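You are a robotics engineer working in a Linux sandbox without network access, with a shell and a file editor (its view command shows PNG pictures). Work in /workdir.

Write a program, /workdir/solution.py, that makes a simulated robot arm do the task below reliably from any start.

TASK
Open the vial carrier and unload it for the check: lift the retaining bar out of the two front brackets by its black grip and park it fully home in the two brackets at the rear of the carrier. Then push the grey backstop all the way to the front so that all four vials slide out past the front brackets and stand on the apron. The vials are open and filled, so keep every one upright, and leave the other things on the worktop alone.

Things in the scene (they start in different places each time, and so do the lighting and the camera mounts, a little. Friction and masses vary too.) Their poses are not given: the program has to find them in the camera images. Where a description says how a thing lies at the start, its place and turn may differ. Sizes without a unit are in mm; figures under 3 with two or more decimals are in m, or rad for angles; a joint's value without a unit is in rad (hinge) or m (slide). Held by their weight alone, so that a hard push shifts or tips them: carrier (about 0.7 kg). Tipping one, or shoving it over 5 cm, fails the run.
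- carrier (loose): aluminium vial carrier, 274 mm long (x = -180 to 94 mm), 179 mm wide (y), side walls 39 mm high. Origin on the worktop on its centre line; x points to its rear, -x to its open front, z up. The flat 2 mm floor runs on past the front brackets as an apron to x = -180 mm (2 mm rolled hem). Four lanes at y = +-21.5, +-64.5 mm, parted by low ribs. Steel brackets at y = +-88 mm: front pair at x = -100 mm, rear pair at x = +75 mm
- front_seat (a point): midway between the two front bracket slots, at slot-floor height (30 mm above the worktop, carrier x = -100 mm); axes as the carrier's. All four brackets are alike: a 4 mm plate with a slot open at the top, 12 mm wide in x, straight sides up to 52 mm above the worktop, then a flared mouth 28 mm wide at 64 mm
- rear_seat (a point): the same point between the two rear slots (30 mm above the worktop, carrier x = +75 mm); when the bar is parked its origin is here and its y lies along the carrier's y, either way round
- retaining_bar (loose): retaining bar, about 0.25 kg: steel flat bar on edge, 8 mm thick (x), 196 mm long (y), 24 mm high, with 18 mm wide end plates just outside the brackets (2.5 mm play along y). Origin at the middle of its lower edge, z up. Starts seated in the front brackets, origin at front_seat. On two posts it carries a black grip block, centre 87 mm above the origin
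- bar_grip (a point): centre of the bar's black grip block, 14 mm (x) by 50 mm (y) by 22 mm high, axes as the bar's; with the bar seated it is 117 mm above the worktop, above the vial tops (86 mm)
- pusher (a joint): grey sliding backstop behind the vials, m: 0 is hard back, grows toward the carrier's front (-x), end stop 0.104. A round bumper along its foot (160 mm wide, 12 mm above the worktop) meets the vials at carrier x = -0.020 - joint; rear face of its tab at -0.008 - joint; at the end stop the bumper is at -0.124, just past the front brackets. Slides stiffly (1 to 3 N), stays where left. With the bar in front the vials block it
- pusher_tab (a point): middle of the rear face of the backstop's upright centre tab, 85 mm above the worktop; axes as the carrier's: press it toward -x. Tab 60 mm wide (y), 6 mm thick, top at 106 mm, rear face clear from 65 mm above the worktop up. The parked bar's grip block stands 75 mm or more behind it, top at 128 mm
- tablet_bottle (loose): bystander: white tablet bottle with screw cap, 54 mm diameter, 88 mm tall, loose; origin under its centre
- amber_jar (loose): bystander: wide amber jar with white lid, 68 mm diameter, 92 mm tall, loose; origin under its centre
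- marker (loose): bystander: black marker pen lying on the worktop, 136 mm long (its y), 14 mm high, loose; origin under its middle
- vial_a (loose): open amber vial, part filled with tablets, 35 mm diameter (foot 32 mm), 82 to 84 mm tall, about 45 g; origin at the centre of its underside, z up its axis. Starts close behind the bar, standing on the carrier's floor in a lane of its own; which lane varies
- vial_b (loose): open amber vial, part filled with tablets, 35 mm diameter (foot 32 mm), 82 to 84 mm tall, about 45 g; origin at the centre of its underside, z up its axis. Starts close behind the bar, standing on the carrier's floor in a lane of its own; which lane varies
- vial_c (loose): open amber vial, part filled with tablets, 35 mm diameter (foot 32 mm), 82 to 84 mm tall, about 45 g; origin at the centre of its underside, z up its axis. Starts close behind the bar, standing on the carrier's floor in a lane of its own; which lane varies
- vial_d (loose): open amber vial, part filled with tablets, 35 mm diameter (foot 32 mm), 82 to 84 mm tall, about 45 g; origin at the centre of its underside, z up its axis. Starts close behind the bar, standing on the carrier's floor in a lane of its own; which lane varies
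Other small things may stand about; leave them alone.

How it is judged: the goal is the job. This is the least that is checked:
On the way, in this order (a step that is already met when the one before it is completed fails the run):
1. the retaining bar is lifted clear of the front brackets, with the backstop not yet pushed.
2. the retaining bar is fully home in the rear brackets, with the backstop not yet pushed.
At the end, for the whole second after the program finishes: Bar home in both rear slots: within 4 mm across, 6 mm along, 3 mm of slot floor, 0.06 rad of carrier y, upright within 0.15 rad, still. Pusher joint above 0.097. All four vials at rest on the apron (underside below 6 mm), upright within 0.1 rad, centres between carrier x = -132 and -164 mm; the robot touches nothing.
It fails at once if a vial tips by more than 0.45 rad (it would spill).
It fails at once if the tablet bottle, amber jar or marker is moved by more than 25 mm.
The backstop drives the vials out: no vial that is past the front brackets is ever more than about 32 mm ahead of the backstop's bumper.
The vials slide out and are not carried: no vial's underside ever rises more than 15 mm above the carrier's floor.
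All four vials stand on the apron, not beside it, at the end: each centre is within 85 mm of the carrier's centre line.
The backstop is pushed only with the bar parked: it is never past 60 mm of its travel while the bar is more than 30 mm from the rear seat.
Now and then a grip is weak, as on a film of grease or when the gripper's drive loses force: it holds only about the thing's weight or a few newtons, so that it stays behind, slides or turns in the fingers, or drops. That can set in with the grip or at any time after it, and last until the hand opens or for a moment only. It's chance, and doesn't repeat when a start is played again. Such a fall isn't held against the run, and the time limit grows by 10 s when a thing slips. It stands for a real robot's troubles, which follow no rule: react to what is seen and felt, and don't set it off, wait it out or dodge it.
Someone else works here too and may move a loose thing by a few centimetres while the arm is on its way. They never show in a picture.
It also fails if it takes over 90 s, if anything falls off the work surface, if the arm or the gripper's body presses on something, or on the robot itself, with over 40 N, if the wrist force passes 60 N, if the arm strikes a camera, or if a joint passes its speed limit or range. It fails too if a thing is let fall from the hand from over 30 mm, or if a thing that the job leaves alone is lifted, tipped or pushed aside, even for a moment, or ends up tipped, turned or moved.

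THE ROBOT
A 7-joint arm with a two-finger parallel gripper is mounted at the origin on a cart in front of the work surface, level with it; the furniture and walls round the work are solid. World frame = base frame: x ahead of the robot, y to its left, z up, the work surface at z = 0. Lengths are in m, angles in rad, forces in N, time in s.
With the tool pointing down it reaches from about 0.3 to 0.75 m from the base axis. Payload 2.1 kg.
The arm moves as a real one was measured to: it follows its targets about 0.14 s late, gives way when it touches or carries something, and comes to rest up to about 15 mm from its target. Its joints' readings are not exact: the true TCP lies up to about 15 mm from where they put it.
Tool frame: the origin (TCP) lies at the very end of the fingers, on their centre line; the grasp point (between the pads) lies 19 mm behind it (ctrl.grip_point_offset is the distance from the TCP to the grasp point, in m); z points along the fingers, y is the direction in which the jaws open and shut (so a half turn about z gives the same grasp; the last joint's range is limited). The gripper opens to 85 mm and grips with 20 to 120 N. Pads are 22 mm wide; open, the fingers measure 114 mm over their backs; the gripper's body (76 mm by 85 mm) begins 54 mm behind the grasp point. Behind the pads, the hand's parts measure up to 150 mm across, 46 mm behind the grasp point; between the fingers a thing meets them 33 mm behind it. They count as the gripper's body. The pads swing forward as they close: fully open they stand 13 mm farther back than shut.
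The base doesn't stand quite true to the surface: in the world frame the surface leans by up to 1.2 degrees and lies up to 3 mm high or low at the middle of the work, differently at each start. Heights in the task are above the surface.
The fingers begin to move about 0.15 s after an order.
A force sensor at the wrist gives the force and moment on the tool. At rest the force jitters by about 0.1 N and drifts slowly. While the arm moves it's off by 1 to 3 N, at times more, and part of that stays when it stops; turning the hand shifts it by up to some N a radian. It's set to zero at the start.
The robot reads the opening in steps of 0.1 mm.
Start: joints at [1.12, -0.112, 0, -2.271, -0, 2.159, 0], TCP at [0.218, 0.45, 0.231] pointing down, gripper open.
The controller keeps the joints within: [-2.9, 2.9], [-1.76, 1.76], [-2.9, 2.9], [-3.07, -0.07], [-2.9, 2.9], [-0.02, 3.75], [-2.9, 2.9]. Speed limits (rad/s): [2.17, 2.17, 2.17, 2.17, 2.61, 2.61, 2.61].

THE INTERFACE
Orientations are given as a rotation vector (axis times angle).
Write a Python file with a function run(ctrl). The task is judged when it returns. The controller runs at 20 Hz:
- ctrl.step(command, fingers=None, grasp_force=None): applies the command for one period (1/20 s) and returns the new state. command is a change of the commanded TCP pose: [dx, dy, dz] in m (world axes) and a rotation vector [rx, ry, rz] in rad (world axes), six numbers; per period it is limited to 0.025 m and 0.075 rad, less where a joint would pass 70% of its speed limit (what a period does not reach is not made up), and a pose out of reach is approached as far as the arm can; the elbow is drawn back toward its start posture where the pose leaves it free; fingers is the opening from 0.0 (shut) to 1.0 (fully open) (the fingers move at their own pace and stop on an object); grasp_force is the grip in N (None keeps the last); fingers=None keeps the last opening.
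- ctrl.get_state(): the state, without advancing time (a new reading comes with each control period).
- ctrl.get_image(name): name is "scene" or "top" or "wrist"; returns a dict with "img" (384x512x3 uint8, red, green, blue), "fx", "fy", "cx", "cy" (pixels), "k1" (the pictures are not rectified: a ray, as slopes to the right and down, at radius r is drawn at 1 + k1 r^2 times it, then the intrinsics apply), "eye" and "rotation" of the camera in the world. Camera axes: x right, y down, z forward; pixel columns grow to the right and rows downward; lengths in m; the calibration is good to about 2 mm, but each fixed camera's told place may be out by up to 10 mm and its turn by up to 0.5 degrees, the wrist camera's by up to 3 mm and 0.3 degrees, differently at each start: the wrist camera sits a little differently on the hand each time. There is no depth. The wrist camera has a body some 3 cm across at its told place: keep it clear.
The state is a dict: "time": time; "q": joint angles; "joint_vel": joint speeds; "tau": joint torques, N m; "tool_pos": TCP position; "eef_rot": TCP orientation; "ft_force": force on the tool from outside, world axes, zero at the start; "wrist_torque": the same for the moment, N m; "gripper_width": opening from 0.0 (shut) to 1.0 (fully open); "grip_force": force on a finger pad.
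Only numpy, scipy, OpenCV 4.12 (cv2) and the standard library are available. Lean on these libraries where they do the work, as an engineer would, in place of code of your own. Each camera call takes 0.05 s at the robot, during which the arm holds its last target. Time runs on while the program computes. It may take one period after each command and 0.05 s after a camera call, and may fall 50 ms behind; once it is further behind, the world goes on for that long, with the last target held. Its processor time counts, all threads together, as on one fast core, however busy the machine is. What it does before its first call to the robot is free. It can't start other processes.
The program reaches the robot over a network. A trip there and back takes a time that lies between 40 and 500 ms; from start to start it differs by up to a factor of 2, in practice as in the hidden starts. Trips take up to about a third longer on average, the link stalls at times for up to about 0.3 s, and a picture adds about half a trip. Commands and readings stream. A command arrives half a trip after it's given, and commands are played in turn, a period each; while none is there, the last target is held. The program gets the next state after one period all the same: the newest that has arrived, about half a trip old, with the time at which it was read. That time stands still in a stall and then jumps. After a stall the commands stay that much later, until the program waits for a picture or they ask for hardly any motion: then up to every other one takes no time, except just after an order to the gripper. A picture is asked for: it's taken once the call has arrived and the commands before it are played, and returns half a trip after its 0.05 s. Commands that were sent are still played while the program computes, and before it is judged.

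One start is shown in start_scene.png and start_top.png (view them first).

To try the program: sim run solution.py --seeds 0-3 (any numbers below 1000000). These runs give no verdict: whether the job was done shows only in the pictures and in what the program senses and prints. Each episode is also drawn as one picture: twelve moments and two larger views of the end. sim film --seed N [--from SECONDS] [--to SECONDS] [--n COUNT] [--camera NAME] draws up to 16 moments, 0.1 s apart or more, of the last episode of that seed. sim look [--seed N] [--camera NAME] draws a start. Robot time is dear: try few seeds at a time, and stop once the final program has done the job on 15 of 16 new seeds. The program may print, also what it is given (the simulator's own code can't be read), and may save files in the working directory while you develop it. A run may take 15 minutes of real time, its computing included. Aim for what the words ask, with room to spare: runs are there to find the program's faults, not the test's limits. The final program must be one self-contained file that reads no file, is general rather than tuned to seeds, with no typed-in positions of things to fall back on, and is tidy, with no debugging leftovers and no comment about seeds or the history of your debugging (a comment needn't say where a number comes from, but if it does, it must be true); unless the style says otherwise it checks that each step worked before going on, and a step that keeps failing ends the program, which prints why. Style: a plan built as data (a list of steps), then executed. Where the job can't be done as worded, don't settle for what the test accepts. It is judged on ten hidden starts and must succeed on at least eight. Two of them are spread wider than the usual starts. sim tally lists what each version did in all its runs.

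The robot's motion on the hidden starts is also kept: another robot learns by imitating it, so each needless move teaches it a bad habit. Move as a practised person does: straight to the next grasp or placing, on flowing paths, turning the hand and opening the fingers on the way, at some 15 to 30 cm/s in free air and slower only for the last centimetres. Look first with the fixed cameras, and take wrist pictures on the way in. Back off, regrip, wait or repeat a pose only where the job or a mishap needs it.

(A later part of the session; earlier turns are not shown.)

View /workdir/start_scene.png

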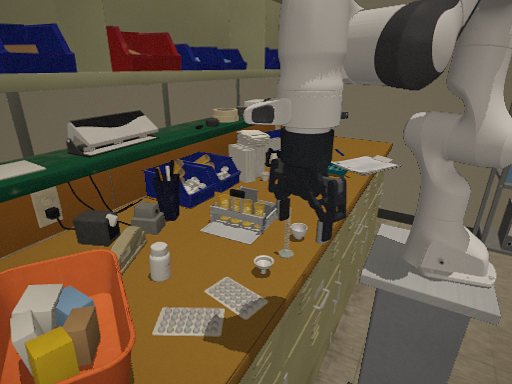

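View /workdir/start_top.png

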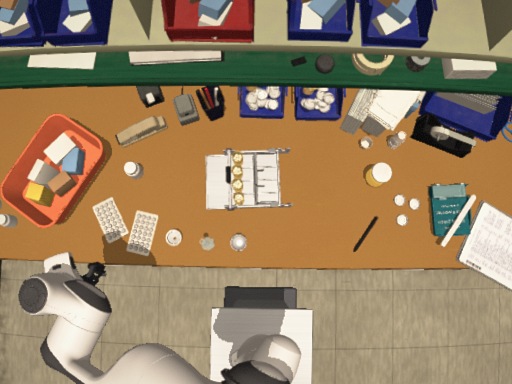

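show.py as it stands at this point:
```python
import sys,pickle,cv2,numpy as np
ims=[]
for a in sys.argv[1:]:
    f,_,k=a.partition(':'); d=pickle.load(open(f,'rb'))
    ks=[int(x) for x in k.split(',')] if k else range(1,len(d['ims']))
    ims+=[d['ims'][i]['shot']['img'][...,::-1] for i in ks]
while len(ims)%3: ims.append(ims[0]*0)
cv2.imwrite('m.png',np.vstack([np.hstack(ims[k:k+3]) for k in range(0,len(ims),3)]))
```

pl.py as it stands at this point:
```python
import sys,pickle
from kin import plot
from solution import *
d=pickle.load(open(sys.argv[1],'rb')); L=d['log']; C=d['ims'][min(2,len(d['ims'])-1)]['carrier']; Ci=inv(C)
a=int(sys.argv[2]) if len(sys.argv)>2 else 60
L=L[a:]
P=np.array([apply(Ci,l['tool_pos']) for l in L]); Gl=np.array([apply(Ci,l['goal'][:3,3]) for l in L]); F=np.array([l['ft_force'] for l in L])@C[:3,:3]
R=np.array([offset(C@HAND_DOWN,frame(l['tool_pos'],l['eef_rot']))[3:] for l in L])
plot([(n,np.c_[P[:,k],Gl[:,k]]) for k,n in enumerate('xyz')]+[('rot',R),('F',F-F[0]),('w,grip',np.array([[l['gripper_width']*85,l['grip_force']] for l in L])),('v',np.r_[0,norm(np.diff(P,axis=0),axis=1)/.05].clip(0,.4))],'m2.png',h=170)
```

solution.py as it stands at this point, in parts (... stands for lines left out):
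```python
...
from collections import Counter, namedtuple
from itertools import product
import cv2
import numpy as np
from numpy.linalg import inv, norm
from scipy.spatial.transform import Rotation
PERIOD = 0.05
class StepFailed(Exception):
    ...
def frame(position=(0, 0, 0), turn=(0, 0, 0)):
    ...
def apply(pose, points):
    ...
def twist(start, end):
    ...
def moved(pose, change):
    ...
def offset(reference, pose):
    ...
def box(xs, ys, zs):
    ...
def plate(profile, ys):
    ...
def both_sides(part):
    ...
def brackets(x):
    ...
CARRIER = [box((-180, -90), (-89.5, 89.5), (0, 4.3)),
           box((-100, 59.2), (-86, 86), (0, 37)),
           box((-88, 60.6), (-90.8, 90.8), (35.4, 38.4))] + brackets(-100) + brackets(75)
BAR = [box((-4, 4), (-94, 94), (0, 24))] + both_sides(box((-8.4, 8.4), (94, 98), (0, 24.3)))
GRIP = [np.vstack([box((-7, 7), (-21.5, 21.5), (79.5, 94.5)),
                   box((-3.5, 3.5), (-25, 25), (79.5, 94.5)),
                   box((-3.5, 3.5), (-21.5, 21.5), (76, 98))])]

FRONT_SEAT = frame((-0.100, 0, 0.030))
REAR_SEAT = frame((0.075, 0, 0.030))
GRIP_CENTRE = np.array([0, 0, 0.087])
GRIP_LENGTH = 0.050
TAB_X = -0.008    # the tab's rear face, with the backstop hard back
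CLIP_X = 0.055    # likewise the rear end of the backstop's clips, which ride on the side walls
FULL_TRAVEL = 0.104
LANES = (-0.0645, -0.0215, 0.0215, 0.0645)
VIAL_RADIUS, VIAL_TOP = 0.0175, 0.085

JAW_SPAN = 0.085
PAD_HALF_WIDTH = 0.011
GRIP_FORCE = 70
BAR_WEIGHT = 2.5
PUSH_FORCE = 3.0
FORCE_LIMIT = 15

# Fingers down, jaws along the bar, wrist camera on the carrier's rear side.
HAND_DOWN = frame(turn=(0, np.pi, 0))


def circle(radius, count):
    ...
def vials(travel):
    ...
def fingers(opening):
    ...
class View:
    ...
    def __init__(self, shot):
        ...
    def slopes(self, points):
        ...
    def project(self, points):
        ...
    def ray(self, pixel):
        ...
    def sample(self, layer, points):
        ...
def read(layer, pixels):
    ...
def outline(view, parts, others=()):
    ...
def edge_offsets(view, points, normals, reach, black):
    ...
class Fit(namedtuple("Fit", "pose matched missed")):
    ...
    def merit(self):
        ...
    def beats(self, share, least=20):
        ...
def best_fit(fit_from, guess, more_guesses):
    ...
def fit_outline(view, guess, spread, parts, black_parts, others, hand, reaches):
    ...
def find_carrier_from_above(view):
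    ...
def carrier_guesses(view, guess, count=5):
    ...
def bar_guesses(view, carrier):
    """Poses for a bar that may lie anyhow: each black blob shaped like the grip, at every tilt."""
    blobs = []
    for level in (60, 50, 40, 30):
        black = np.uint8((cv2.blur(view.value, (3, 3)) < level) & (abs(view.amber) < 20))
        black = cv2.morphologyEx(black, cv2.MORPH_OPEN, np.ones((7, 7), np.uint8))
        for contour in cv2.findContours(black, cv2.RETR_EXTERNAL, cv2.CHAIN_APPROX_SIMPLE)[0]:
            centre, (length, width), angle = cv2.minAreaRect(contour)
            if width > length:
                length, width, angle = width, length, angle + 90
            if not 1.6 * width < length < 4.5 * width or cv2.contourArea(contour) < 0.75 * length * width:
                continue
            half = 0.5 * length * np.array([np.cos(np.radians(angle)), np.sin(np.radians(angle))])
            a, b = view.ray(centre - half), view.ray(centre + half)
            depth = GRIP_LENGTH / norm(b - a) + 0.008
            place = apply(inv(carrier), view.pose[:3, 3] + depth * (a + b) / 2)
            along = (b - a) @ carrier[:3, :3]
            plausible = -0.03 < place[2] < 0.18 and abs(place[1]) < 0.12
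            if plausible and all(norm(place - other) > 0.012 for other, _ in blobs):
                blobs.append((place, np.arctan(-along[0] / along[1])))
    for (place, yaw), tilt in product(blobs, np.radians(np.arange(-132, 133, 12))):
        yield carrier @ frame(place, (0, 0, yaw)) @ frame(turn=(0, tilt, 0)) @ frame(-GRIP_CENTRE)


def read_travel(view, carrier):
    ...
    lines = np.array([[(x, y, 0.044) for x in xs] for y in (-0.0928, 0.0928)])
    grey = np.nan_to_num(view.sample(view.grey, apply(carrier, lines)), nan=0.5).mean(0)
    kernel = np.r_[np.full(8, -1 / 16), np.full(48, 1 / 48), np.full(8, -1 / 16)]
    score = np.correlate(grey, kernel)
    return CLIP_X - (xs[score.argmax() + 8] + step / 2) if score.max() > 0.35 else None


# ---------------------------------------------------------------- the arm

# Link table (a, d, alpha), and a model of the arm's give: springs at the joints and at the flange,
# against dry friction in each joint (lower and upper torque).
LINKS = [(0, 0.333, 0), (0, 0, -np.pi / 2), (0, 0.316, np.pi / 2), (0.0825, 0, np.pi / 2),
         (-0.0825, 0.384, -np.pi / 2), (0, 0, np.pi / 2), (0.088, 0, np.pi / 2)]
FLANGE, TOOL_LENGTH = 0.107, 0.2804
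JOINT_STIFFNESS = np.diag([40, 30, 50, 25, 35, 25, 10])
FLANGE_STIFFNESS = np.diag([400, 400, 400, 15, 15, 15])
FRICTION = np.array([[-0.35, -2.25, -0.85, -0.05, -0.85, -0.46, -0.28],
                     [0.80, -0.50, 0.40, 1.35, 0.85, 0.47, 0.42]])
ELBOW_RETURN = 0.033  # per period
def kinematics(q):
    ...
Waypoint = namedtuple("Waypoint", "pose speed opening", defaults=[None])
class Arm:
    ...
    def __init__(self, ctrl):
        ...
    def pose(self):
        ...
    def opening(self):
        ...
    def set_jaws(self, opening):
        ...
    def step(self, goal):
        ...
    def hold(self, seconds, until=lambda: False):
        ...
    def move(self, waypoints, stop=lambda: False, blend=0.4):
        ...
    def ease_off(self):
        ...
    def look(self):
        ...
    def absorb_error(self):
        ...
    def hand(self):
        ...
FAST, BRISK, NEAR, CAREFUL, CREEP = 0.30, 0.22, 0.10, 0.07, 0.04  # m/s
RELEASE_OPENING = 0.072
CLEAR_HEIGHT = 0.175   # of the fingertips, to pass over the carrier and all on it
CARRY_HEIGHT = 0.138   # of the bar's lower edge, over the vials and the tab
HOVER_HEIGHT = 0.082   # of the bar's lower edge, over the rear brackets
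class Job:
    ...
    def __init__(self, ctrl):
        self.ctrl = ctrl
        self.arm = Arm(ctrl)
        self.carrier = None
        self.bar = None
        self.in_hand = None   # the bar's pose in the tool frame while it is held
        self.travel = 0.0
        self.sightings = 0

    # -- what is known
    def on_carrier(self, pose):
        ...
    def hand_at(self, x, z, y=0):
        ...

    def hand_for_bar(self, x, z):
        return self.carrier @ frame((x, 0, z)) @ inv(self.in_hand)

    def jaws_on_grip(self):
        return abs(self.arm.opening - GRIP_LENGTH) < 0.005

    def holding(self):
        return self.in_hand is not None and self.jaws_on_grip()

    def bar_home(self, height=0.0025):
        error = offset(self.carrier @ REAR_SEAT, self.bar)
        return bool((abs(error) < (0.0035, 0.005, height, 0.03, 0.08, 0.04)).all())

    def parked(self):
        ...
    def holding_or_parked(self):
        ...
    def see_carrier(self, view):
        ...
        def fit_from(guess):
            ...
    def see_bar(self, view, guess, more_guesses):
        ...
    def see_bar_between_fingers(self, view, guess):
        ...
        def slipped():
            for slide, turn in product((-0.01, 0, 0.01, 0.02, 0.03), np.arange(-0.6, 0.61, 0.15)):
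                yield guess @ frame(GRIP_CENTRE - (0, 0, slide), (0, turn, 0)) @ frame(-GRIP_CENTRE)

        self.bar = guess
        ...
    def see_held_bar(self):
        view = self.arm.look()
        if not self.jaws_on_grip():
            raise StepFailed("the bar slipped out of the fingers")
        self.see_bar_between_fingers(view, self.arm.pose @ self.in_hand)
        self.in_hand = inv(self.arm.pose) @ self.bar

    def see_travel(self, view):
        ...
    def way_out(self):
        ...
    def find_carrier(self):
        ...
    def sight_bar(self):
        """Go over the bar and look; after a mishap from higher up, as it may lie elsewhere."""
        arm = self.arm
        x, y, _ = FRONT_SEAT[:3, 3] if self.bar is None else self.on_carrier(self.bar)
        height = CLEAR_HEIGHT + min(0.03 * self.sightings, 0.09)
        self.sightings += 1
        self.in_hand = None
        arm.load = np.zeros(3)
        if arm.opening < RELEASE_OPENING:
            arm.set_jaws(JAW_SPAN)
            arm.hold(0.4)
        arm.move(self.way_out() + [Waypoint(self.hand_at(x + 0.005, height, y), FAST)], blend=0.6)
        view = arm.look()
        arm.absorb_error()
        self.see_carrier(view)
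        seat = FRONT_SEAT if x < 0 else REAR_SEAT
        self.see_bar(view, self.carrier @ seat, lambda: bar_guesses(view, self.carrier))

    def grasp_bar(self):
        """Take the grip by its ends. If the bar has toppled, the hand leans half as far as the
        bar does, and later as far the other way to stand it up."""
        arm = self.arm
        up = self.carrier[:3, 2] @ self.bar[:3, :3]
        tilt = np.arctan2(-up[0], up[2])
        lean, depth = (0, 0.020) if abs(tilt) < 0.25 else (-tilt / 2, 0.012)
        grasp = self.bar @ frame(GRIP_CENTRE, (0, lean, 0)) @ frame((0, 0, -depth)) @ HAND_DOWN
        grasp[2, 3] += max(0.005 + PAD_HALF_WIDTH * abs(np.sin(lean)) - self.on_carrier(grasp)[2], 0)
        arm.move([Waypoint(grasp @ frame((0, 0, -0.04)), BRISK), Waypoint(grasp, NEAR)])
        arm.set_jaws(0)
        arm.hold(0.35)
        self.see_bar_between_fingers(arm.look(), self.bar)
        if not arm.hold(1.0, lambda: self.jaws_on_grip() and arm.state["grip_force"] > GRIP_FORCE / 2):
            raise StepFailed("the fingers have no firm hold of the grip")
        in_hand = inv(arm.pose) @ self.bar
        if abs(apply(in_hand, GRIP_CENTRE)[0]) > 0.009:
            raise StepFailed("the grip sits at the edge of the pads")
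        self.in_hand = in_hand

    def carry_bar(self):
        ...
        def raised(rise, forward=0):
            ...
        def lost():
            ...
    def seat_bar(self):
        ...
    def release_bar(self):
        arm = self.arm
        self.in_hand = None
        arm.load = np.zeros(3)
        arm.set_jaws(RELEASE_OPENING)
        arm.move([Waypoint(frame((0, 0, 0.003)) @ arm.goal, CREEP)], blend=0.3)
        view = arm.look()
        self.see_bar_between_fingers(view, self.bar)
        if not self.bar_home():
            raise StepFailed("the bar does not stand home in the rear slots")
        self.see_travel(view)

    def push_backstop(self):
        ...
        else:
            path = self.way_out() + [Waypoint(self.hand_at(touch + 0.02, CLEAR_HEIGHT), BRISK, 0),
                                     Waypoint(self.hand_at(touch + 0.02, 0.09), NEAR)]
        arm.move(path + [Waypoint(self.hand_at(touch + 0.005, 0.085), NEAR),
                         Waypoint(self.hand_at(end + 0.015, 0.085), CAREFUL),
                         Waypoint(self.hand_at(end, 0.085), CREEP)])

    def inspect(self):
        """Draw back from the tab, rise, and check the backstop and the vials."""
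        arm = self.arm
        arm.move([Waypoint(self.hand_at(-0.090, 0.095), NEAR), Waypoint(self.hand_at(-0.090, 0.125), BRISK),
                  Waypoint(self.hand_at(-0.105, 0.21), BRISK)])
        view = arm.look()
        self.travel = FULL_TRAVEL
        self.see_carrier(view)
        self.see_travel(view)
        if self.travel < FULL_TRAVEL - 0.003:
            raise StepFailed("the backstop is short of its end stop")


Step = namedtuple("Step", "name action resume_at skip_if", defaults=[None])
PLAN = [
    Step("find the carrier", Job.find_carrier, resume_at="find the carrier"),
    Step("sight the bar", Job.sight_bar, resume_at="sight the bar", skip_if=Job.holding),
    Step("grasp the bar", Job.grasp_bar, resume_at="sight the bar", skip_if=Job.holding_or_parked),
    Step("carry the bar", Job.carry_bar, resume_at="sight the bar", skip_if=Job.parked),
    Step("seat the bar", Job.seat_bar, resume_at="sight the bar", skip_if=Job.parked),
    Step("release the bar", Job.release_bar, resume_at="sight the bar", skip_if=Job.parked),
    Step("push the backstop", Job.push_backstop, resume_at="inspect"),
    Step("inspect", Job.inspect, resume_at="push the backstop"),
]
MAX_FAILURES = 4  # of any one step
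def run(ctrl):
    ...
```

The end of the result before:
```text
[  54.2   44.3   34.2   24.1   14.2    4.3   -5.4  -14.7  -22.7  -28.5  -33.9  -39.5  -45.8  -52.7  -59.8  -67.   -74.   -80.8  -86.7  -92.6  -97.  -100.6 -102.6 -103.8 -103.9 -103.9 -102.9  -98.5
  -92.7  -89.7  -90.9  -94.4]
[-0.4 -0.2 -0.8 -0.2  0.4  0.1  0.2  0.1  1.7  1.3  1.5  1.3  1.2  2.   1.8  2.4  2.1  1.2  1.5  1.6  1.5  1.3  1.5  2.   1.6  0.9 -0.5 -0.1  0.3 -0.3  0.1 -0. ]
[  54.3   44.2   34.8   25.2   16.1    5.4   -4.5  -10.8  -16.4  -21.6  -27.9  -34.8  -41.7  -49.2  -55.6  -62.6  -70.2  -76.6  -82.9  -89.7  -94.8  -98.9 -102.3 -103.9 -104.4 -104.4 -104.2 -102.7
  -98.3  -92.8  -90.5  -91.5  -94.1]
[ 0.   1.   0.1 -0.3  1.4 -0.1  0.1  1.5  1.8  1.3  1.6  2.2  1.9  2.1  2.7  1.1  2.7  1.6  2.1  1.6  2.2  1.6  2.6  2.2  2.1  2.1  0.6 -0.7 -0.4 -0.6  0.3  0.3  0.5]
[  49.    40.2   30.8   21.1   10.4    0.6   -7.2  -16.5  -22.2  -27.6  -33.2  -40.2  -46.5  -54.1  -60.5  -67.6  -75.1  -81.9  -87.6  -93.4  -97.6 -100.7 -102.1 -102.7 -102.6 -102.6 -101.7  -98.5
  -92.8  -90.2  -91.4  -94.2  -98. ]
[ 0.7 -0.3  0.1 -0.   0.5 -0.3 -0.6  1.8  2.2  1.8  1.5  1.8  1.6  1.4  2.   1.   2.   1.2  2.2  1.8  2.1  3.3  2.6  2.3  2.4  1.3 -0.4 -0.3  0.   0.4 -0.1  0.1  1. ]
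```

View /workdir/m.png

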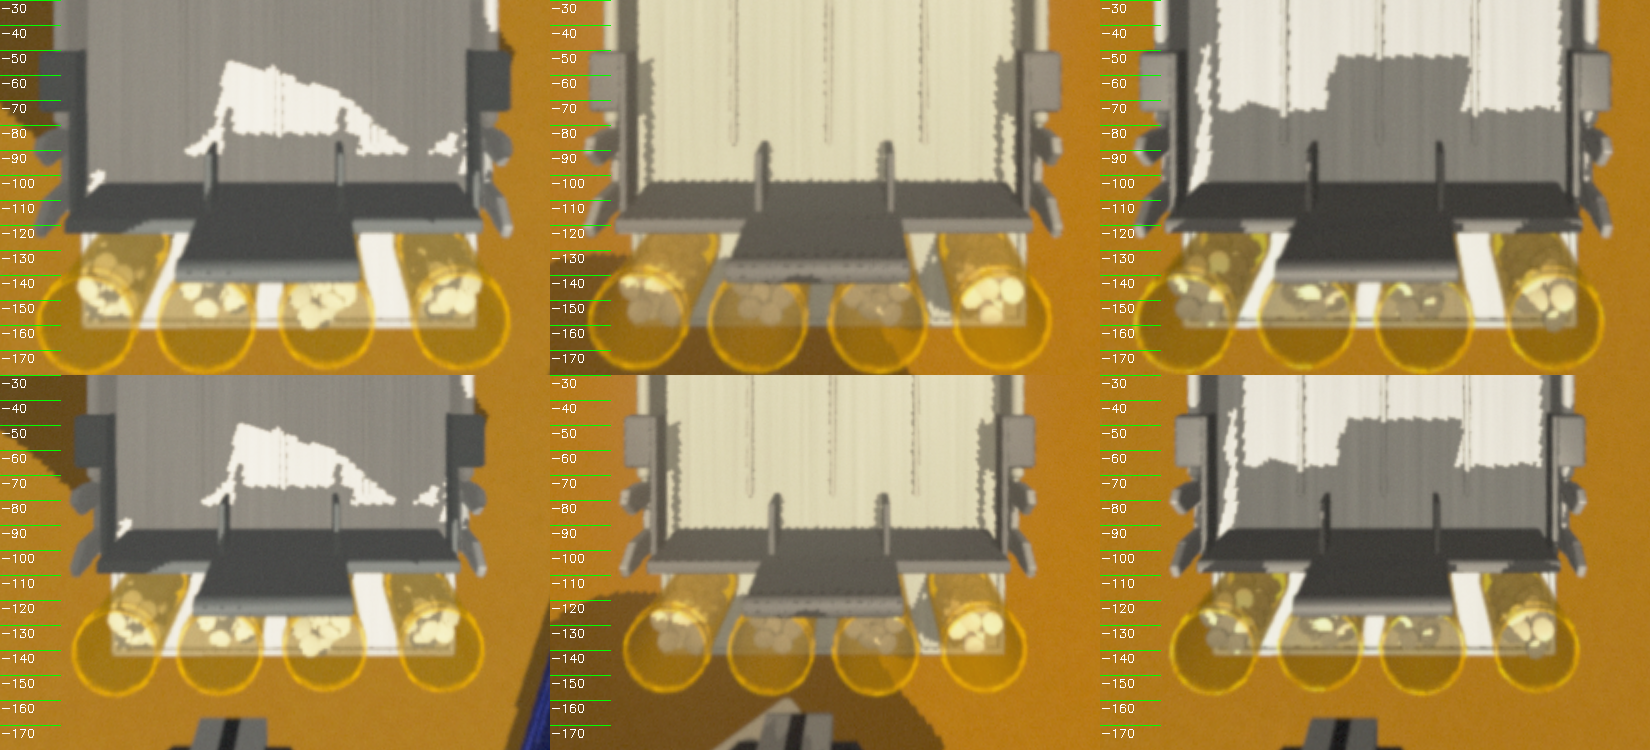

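```bash
cd /workdir; python3 - <<'E'
s=open('solution.py').read()
def rep(a,b):
    global s
    assert s.count(a)==1,a
    s=s.replace(a,b)
rep("CLIP_X = 0.055    #","CLIP_X = 0.0537   #")
rep("PUSH_FORCE = 3.0\n","")
rep('''# ---------------------------------------------------------------- the arm
''','''def vials_on_apron(view, carrier):
    """How many lanes show a vial's bright rim over the apron, at the height of an upright vial."""
    front_half = circle(1, 36)[9:28]
    count = 0
    for lane in LANES:
        centres = np.array(list(product(np.arange(-0.164, -0.1315, 0.001),
                                        lane + np.arange(-0.012, 0.0125, 0.001), [VIAL_TOP])))
        inner, rim, outer = (view.sample(view.amber, apply(carrier, centres[:, None] + r * front_half))
                             for r in VIAL_RADIUS + np.array([-0.003, -0.0008, 0.0015]))
        ridge = np.nan_to_num(rim - np.maximum(inner, outer))
        count += np.median(ridge, axis=1).max() > 5
    return count


# ---------------------------------------------------------------- the arm
''')
rep('''@ frame(-GRIP_CENTRE)

        self.bar = guess''','''@ frame(-GRIP_CENTRE)
            yield from bar_guesses(view, self.carrier)

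        self.bar = guess''')
rep('''    def holding(self):
        return self.in_hand is not None and self.jaws_on_grip()
''','''    def grip_between_pads(self, margin):
        x, y, z = apply(inv(self.arm.pose) @ self.bar, GRIP_CENTRE)
        return abs(x) < PAD_HALF_WIDTH + margin and abs(y) < 0.012 and z < 0.005 + margin

    def holding(self):
        return self.in_hand is not None and self.jaws_on_grip()
''')
rep('''        self.in_hand = inv(self.arm.pose) @ self.bar

    def see_travel''','''        if not self.grip_between_pads(margin=0.008):
            self.in_hand = None
            raise StepFailed("the bar is no longer in the fingers")
        self.in_hand = inv(self.arm.pose) @ self.bar

    def see_travel''')
rep('''        in_hand = inv(arm.pose) @ self.bar
        if abs(apply(in_hand, GRIP_CENTRE)[0]) > 0.009:
            raise StepFailed("the grip sits at the edge of the pads")
        self.in_hand = in_hand
''','''        if not self.grip_between_pads(margin=-0.002):
            raise StepFailed("the grip sits at the edge of the pads")
        self.in_hand = inv(arm.pose) @ self.bar
''')
rep('''        view = arm.look()
        self.see_bar_between_fingers(view, self.bar)
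''','''        view = arm.look()
        arm.absorb_error()
        self.see_bar_between_fingers(view, self.bar)
''')
a=s.index("    def inspect(self):")
s=s[:a]+'''    def withdraw(self):
        """Draw back from the tab and rise to where the backstop and the vials are in view."""
        arm = self.arm
        x, _, z = self.on_carrier(arm.goal)
        path = [Waypoint(self.hand_at(x + 0.013, z + 0.008), NEAR),
                Waypoint(self.hand_at(x + 0.013, 0.15), BRISK)] if z < 0.14 else []
        arm.move(path + [Waypoint(self.hand_at(-0.097, 0.22), BRISK)])
        self.last_view = arm.look()
        arm.absorb_error()
        self.travel = FULL_TRAVEL
        self.see_carrier(self.last_view)
        self.see_travel(self.last_view)

    def check_backstop(self):
        if self.travel < FULL_TRAVEL - 0.003:
            raise StepFailed("the backstop is short of its end stop")

    def check_vials(self):
        count = vials_on_apron(self.last_view, self.carrier)
        if count < len(LANES):
            raise StepFailed(f"only {count} vials are seen standing on the apron")


# After a failure the plan goes back to `resume_at`; a step is passed over if `skip_if` holds.
Step = namedtuple("Step", "name action resume_at skip_if", defaults=[None, None])
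PLAN = [
    Step("find the carrier", Job.find_carrier, resume_at="find the carrier"),
    Step("sight the bar", Job.sight_bar, resume_at="sight the bar", skip_if=Job.holding),
    Step("grasp the bar", Job.grasp_bar, resume_at="sight the bar", skip_if=Job.holding_or_parked),
    Step("carry the bar", Job.carry_bar, resume_at="sight the bar", skip_if=Job.parked),
    Step("seat the bar", Job.seat_bar, resume_at="sight the bar", skip_if=Job.parked),
    Step("release the bar", Job.release_bar, resume_at="sight the bar", skip_if=Job.parked),
    Step("push the backstop", Job.push_backstop, resume_at="withdraw"),
    Step("withdraw", Job.withdraw, resume_at="withdraw"),
    Step("check the backstop", Job.check_backstop, resume_at="push the backstop"),
    Step("check the vials", Job.check_vials),
]
MAX_FAILURES = 4  # of any one step


def run(ctrl):
    job, failures, index = Job(ctrl), Counter(), 0
    while index < len(PLAN):
        step = PLAN[index]
        index += 1
        if step.skip_if and step.skip_if(job):
            continue
        try:
            step.action(job)
        except StepFailed as why:
            print(f"'{step.name}' failed: {why}.")
            failures[step.name] += 1
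            if step.resume_at is None or failures[step.name] >= MAX_FAILURES:
                print("Giving up.")
                return
            index = [other.name for other in PLAN].index(step.resume_at)
    print("Done: the bar is parked and the vials stand on the apron.")
'''
rep("        self.sightings = 0\n","        self.sightings = 0\n        self.last_view = None\n")
open('solution.py','w').write(s)
E
cat > t2.py <<'E'
import pickle,sys
import solution
from solution import *
src=open('solution.py').read().replace("        count += np.median","        print(np.median(ridge,axis=1).max().round(1),centres[np.median(ridge,axis=1).argmax()][:2].round(3),end='  ')\n        count += np.median")
G={};exec(src,G)
for f in sys.argv[1:]:
    d=pickle.load(open(f,'rb')); I=d['ims'][-1]
    class c:
        get_state=lambda:I['state']
    j=Job(c); j.carrier=I['carrier']; j.bar=I['bar']; j.travel=.104; v=View(I['shot']); j.see_carrier(v)
    print(G['vials_on_apron'](v,j.carrier)); print('   shifted:',end=''); print(G['vials_on_apron'](v,j.carrier@frame((-.04,0,0))))
E
python3 t2.py d/r_15526* d/r_15528*; sim run dev.py --seeds 10-15 > o1.txt; grep -v "fit (" o1.txt | grep -v drawn; grep -B1 "TRAVEL 10" o1.txt
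```

```text
43.2 [-0.141 -0.063]  46.4 [-0.14  -0.022]  45.9 [-0.138  0.02 ]  53.0 [-0.139  0.067]  4
   shifted:0.9 [-0.134 -0.066]  0.8 [-0.164 -0.029]  1.2 [-0.132  0.028]  1.3 [-0.153  0.067]  0
43.9 [-0.139 -0.063]  45.8 [-0.14  -0.021]  41.3 [-0.14   0.021]  39.5 [-0.139  0.064]  4
   shifted:1.1 [-0.139 -0.076]  0.5 [-0.138 -0.015]  1.0 [-0.136  0.024]  3.2 [-0.145  0.071]  0
29.3 [-0.141 -0.064]  36.3 [-0.139 -0.022]  33.8 [-0.14   0.019]  38.6 [-0.139  0.065]  4
   shifted:1.7 [-0.138 -0.07 ]  0.7 [-0.132 -0.013]  1.5 [-0.144  0.02 ]  1.6 [-0.16   0.056]  0
seed 10: ran (16.24 s, 0.36 s of it while the program computed)
  peaks (forces smoothed over 0.04 s; joint_speed as a share of its limit): {'wrist_N': 7.96, 'joint_speed': 0.32}
  printed:
      t=3.17 pic1 track 0.1 -0.1 -0.1 | -2 -1 -2 F [-0.4 -0.7  0.1] w 85.0 0
      t=5.24 pic2 track 0.5 -0.1 1.6 | 4 2 3 F [-1.1 -0.4  1.3] w 48.7 73
      t=7.78 pic3 track 0.4 -0.9 1.7 | 3 -2 -4 F [ 0.1 -0.6 -2.1] w 48.7 73
      t=9.50 pic4 track -0.3 1.1 -7.2 | -3 2 7 F [-0.9 -0.6  6. ] w 48.7 73
      t=10.40 pic5 track 0.4 0.8 -3.8 | -2 5 7 F [-0.1 -0.4 -0. ] w 72.0 0
         TRAVEL 16.0
      t=14.83 pic6 track -2.8 0.7 -2.9 | -4 -3 3 F [-0.1 -0.4 -0.2] w 0.0 0
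         TRAVEL 104.0
    Done: the bar is parked and the vials stand on the apron.
    /workdir/d/r_15662_30837.pkl
seed 11: ran (15.54 s, 0.32 s of it while the program computed)
  peaks (forces smoothed over 0.04 s; joint_speed as a share of its limit): {'wrist_N': 10.45, 'joint_speed': 0.3}
  printed:
      t=2.89 pic1 track -0.2 -0.0 -0.6 | -4 0 -4 F [ 0.7 -0.   0.3] w 85.0 0
      t=4.89 pic2 track -1.2 -1.2 1.8 | 2 2 4 F [-0.3 -0.3  2.1] w 48.7 73
      t=7.38 pic3 track 0.7 -1.8 1.0 | 3 -1 1 F [ 0.2 -0.1 -2.3] w 48.7 72
      t=9.07 pic4 track 0.2 2.3 -7.4 | -3 3 3 F [-0.7 -0.4  6.2] w 48.7 73
      t=9.91 pic5 track 0.4 1.7 -4.1 | -2 4 3 F [ 0.1 -0.2  0.2] w 72.0 0
         TRAVEL 54.5
      t=14.15 pic6 track -3.9 1.9 -1.6 | -3 -4 3 F [ 0.3 -0.2  0.1] w 0.0 0
         TRAVEL 104.0
    Done: the bar is parked and the vials stand on the apron.
    /workdir/d/r_15665_26422.pkl
seed 12: ran (16.32 s, 0.38 s of it while the program computed)
  peaks (forces smoothed over 0.04 s; joint_speed as a share of its limit): {'wrist_N': 10.05, 'joint_speed': 0.31}
  printed:
      t=2.94 pic1 track -0.5 0.4 0.2 | -3 -2 -2 F [-0.1 -0.3 -0.1] w 85.0 0
      t=5.04 pic2 track 0.4 -0.7 1.1 | 5 4 2 F [-0.9 -0.3  2.3] w 48.5 73
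      t=7.64 pic3 track -0.2 -1.9 1.5 | 3 -1 -4 F [-0.1 -0.5 -2.7] w 48.5 73
      t=9.45 pic4 track 0.3 1.5 -7.0 | -2 2 6 F [-0.4 -0.4  2.7] w 48.5 73
      t=10.39 pic5 track 0.6 1.0 -3.7 | -1 3 6 F [ 0.1 -0.2  0.1] w 72.0 0
         TRAVEL 11.0
      t=14.89 pic6 track -2.9 1.9 -3.2 | -4 -1 3 F [-0.1 -0.3  0.2] w 0.0 0
         TRAVEL 104.5
    Done: the bar is parked and the vials stand on the apron.
    /workdir/d/r_15661_26016.pkl
seed 13: ran (15.71 s, 0.18 s of it while the program computed)
  peaks (forces smoothed over 0.04 s; joint_speed as a share of its limit): {'wrist_N': 9.81, 'joint_speed': 0.34}
  printed:
      t=2.92 pic1 track -0.4 -0.1 -0.3 | -2 -2 -2 F [ 0.  -1.   0.1] w 85.0 0
      t=4.72 pic2 track -0.2 0.2 0.9 | 2 2 3 F [-0.9 -1.3  2.8] w 48.5 73
      t=7.28 pic3 track 0.5 -1.5 2.0 | 3 -2 -3 F [ 0.3 -0.9 -2.5] w 48.5 73
      t=9.04 pic4 track -0.2 1.5 -7.3 | -3 3 5 F [-0.3 -1.1  6.3] w 48.5 73
      t=9.93 pic5 track 0.4 1.2 -4.1 | -2 5 5 F [ 0.4 -1.   0.4] w 72.0 0
         TRAVEL 56.0
      t=14.25 pic6 track -2.8 1.0 -2.7 | -4 -3 3 F [ 0.5 -1.  -0.1] w 0.0 0
         TRAVEL 104.5
    Done: the bar is parked and the vials stand on the apron.
    /workdir/d/r_15663_31610.pkl
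seed 14: ran (16.38 s, 0.27 s of it while the program computed)
  peaks (forces smoothed over 0.04 s; joint_speed as a share of its limit): {'wrist_N': 5.9, 'joint_speed': 0.44}
  printed:
      t=3.16 pic1 track 0.5 0.0 -0.1 | -2 -1 0 F [ 0.7  0.4 -0. ] w 85.0 0
      t=5.20 pic2 track -0.6 -0.5 1.2 | 2 3 -0 F [0.3 0.1 1.9] w 48.7 73
      t=7.80 pic3 track -0.6 -0.8 5.1 | 7 -2 -6 F [ 0.2 -0.  -2.8] w 48.7 73
      t=9.53 pic4 track 0.3 0.4 -6.9 | -4 3 6 F [0.2 0.1 3. ] w 48.7 73
      t=10.47 pic5 track 1.1 0.5 -3.4 | -5 7 6 F [ 0.3 -0.2  0.1] w 72.0 0
         TRAVEL 19.5
      t=14.96 pic6 track -4.7 -0.4 -6.7 | -3 -8 6 F [ 0.2 -0.1 -0.1] w 0.0 0
         TRAVEL 104.0
    Done: the bar is parked and the vials stand on the apron.
    /workdir/d/r_15687_26262.pkl
seed 15: ran (28.66 s, 0.28 s of it while the program computed)
  peaks (forces smoothed over 0.04 s; joint_speed as a share of its limit): {'wrist_N': 7.68, 'joint_speed': 0.28}
  printed:
      t=3.48 pic1 track 0.4 0.2 0.3 | -3 -0 -3 F [-0.6  0.3  0.2] w 85.0 0
      t=5.69 pic2 track -0.1 -0.7 1.3 | 4 2 2 F [-0.6  0.2 -0.7] w 49.5 17
    'grasp the bar' failed: the fingers have no firm hold of the grip.
      t=9.03 pic3 track 0.4 -0.5 -4.5 | 3 5 2 F [-0.3  0.1  0.1] w 85.0 0
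      t=11.22 pic4 track -0.0 0.2 4.5 | 2 -3 2 F [-0.7  0.2  0.9] w 49.5 18
    'grasp the bar' failed: the fingers have no firm hold of the grip.
      t=14.65 pic5 track -1.8 0.3 -0.6 | -1 -1 1 F [-0.1  0.3  0. ] w 85.0 0
      t=16.93 pic6 track 1.1 0.3 4.9 | -0 -7 -0 F [-0.3  0.2  1.1] w 48.7 73
      t=19.67 pic7 track -0.3 -0.9 7.0 | 2 -8 -4 F [-0.3  0.1 -2.3] w 48.7 73
      t=21.52 pic8 track 1.4 1.6 -7.1 | -5 1 3 F [-1.8  0.2  2.5] w 48.7 73
      t=22.59 pic9 track 1.2 0.8 -3.6 | -3 1 3 F [-0.3 -0.   0.4] w 72.0 0
         TRAVEL 17.5
      t=27.19 pic10 track -1.6 0.7 -3.6 | -1 3 4 F [-0.2 -0.1  0.3] w 0.0 0
         TRAVEL 104.5
    Done: the bar is parked and the vials stand on the apron.
    /workdir/d/r_15709_27696.pkl
6 run
         fit (66, 16)     carrier moved -2.2 2.3 0.7 | 1 -1 -2 cpu 0.01
         TRAVEL 104.0
--
         fit (67, 17)     carrier moved -4.1 1.1 0.9 | 4 -6 -6 cpu 0.01
         TRAVEL 104.0
--
         fit (67, 15)     carrier moved -0.7 1.6 0.6 | 7 -5 -3 cpu 0.02
         TRAVEL 104.5
--
         fit (65, 16)     carrier moved -1.0 1.4 1.2 | 7 -2 -4 cpu 0.01
         TRAVEL 104.5
--
         fit (66, 18)     carrier moved -1.6 2.5 1.5 | 7 -2 2 cpu 0.02
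         TRAVEL 104.0
--
         fit (68, 15)     carrier moved -2.3 1.8 -0.3 | 4 -4 -4 cpu 0.01
         TRAVEL 104.5
```

```bash
cd /workdir; python3 show.py d/r_15665_26422.pkl:3,4,5 d/r_15663_31610.pkl:1,4,5 d/r_15709_27696.pkl:2,4,6; python3 pl.py d/r_15709_27696.pkl 50; grep -A32 "seed 15: ran" o1.txt | cut -c1-150
```

View /workdir/m.png

View /workdir/m2.png

```text
seed 15: ran (28.66 s, 0.28 s of it while the program computed)
  peaks (forces smoothed over 0.04 s; joint_speed as a share of its limit): {'wrist_N': 7.68, 'joint_speed': 0.28}
  printed:
      t=3.48 pic1 track 0.4 0.2 0.3 | -3 -0 -3 F [-0.6  0.3  0.2] w 85.0 0
         fit (60, 5)     carrier moved 7.8 9.7 4.3 | 13 27 -34 cpu 0.20
         fit (49, 4)     bar in carrier -101.8 0.6 29.3 | -1 2 0   in hand 2.2 12.8 -71.3 | 9 29 -36 cpu 0.02
      t=5.69 pic2 track -0.1 -0.7 1.3 | 4 2 2 F [-0.6  0.2 -0.7] w 49.5 17
         fit (35, 5)     carrier moved 1.0 0.9 -0.7 | -2 -2 -8 cpu 0.01
         fit (24, 6)     bar in carrier -102.2 2.1 30.4 | -0 3 1   in hand 0.5 4.2 1.5 | 2 -3 -4 cpu 0.01
    'grasp the bar' failed: the fingers have no firm hold of the grip.
      t=9.03 pic3 track 0.4 -0.5 -4.5 | 3 5 2 F [-0.3  0.1  0.1] w 85.0 0
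         fit (56, 2)     carrier moved 0.2 0.5 1.1 | 2 -2 -2 cpu 0.01
         fit (51, 2)     bar in carrier -102.1 2.1 29.0 | 1 2 3   in hand -3.4 1.5 -112.7 | 5 -5 3 cpu 0.01
      t=11.22 pic4 track -0.0 0.2 4.5 | 2 -3 2 F [-0.7  0.2  0.9] w 49.5 18
         fit (35, 12)     carrier moved 0.2 2.0 -1.1 | 1 -0 -18 cpu 0.02
         fit (23, 4)     bar in carrier -102.6 2.2 30.5 | 1 8 5   in hand -0.5 3.8 4.9 | 2 8 -15 cpu 0.02
    'grasp the bar' failed: the fingers have no firm hold of the grip.
      t=14.65 pic5 track -1.8 0.3 -0.6 | -1 -1 1 F [-0.1  0.3  0. ] w 85.0 0
         fit (56, 7)     carrier moved -0.3 0.5 1.1 | -2 1 -2 cpu 0.02
         fit (43, 5)     bar in carrier -102.3 2.3 29.2 | 2 5 13   in hand -6.8 0.5 -138.3 | -1 7 12 cpu 0.01
      t=16.93 pic6 track 1.1 0.3 4.9 | -0 -7 -0 F [-0.3  0.2  1.1] w 48.7 73
         fit (35, 12)     carrier moved 0.1 2.3 -1.3 | 1 1 -17 cpu 0.01
         fit (22, 5)     bar in carrier -102.2 2.4 30.4 | -3 5 14   in hand 1.0 3.8 4.9 | -4 7 -16 cpu 0.01
      t=19.67 pic7 track -0.3 -0.9 7.0 | 2 -8 -4 F [-0.3  0.1 -2.3] w 48.7 73
         fit (70, 7)     carrier moved -0.1 -0.6 1.6 | -1 0 2 cpu 0.03
         fit (39, 12)     bar in carrier 76.7 -1.1 73.6 | 7 -9 -2   in hand 1.7 3.4 5.1 | 3 6 -20 cpu 0.01
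      t=21.52 pic8 track 1.4 1.6 -7.1 | -5 1 3 F [-1.8  0.2  2.5] w 48.7 73
         fit (53, 14)     carrier moved 0.3 -0.1 -0.2 | 2 4 1 cpu 0.02
         fit (40, 5)     bar in carrier 72.6 2.3 30.6 | 2 -4 -2   in hand 1.3 3.6 5.1 | 2 5 -19 cpu 0.01
      t=22.59 pic9 track 1.2 0.8 -3.6 | -3 1 3 F [-0.3 -0.   0.4] w 72.0 0
         fit (55, 12)     carrier moved 0.0 -0.1 0.0 | -1 1 -0 cpu 0.02
         fit (51, 10)     bar in carrier 72.7 2.4 30.5 | -0 -3 -1   in hand 1.2 4.5 5.4 | 1 8 -17 cpu 0.02
         TRAVEL 17.5
```

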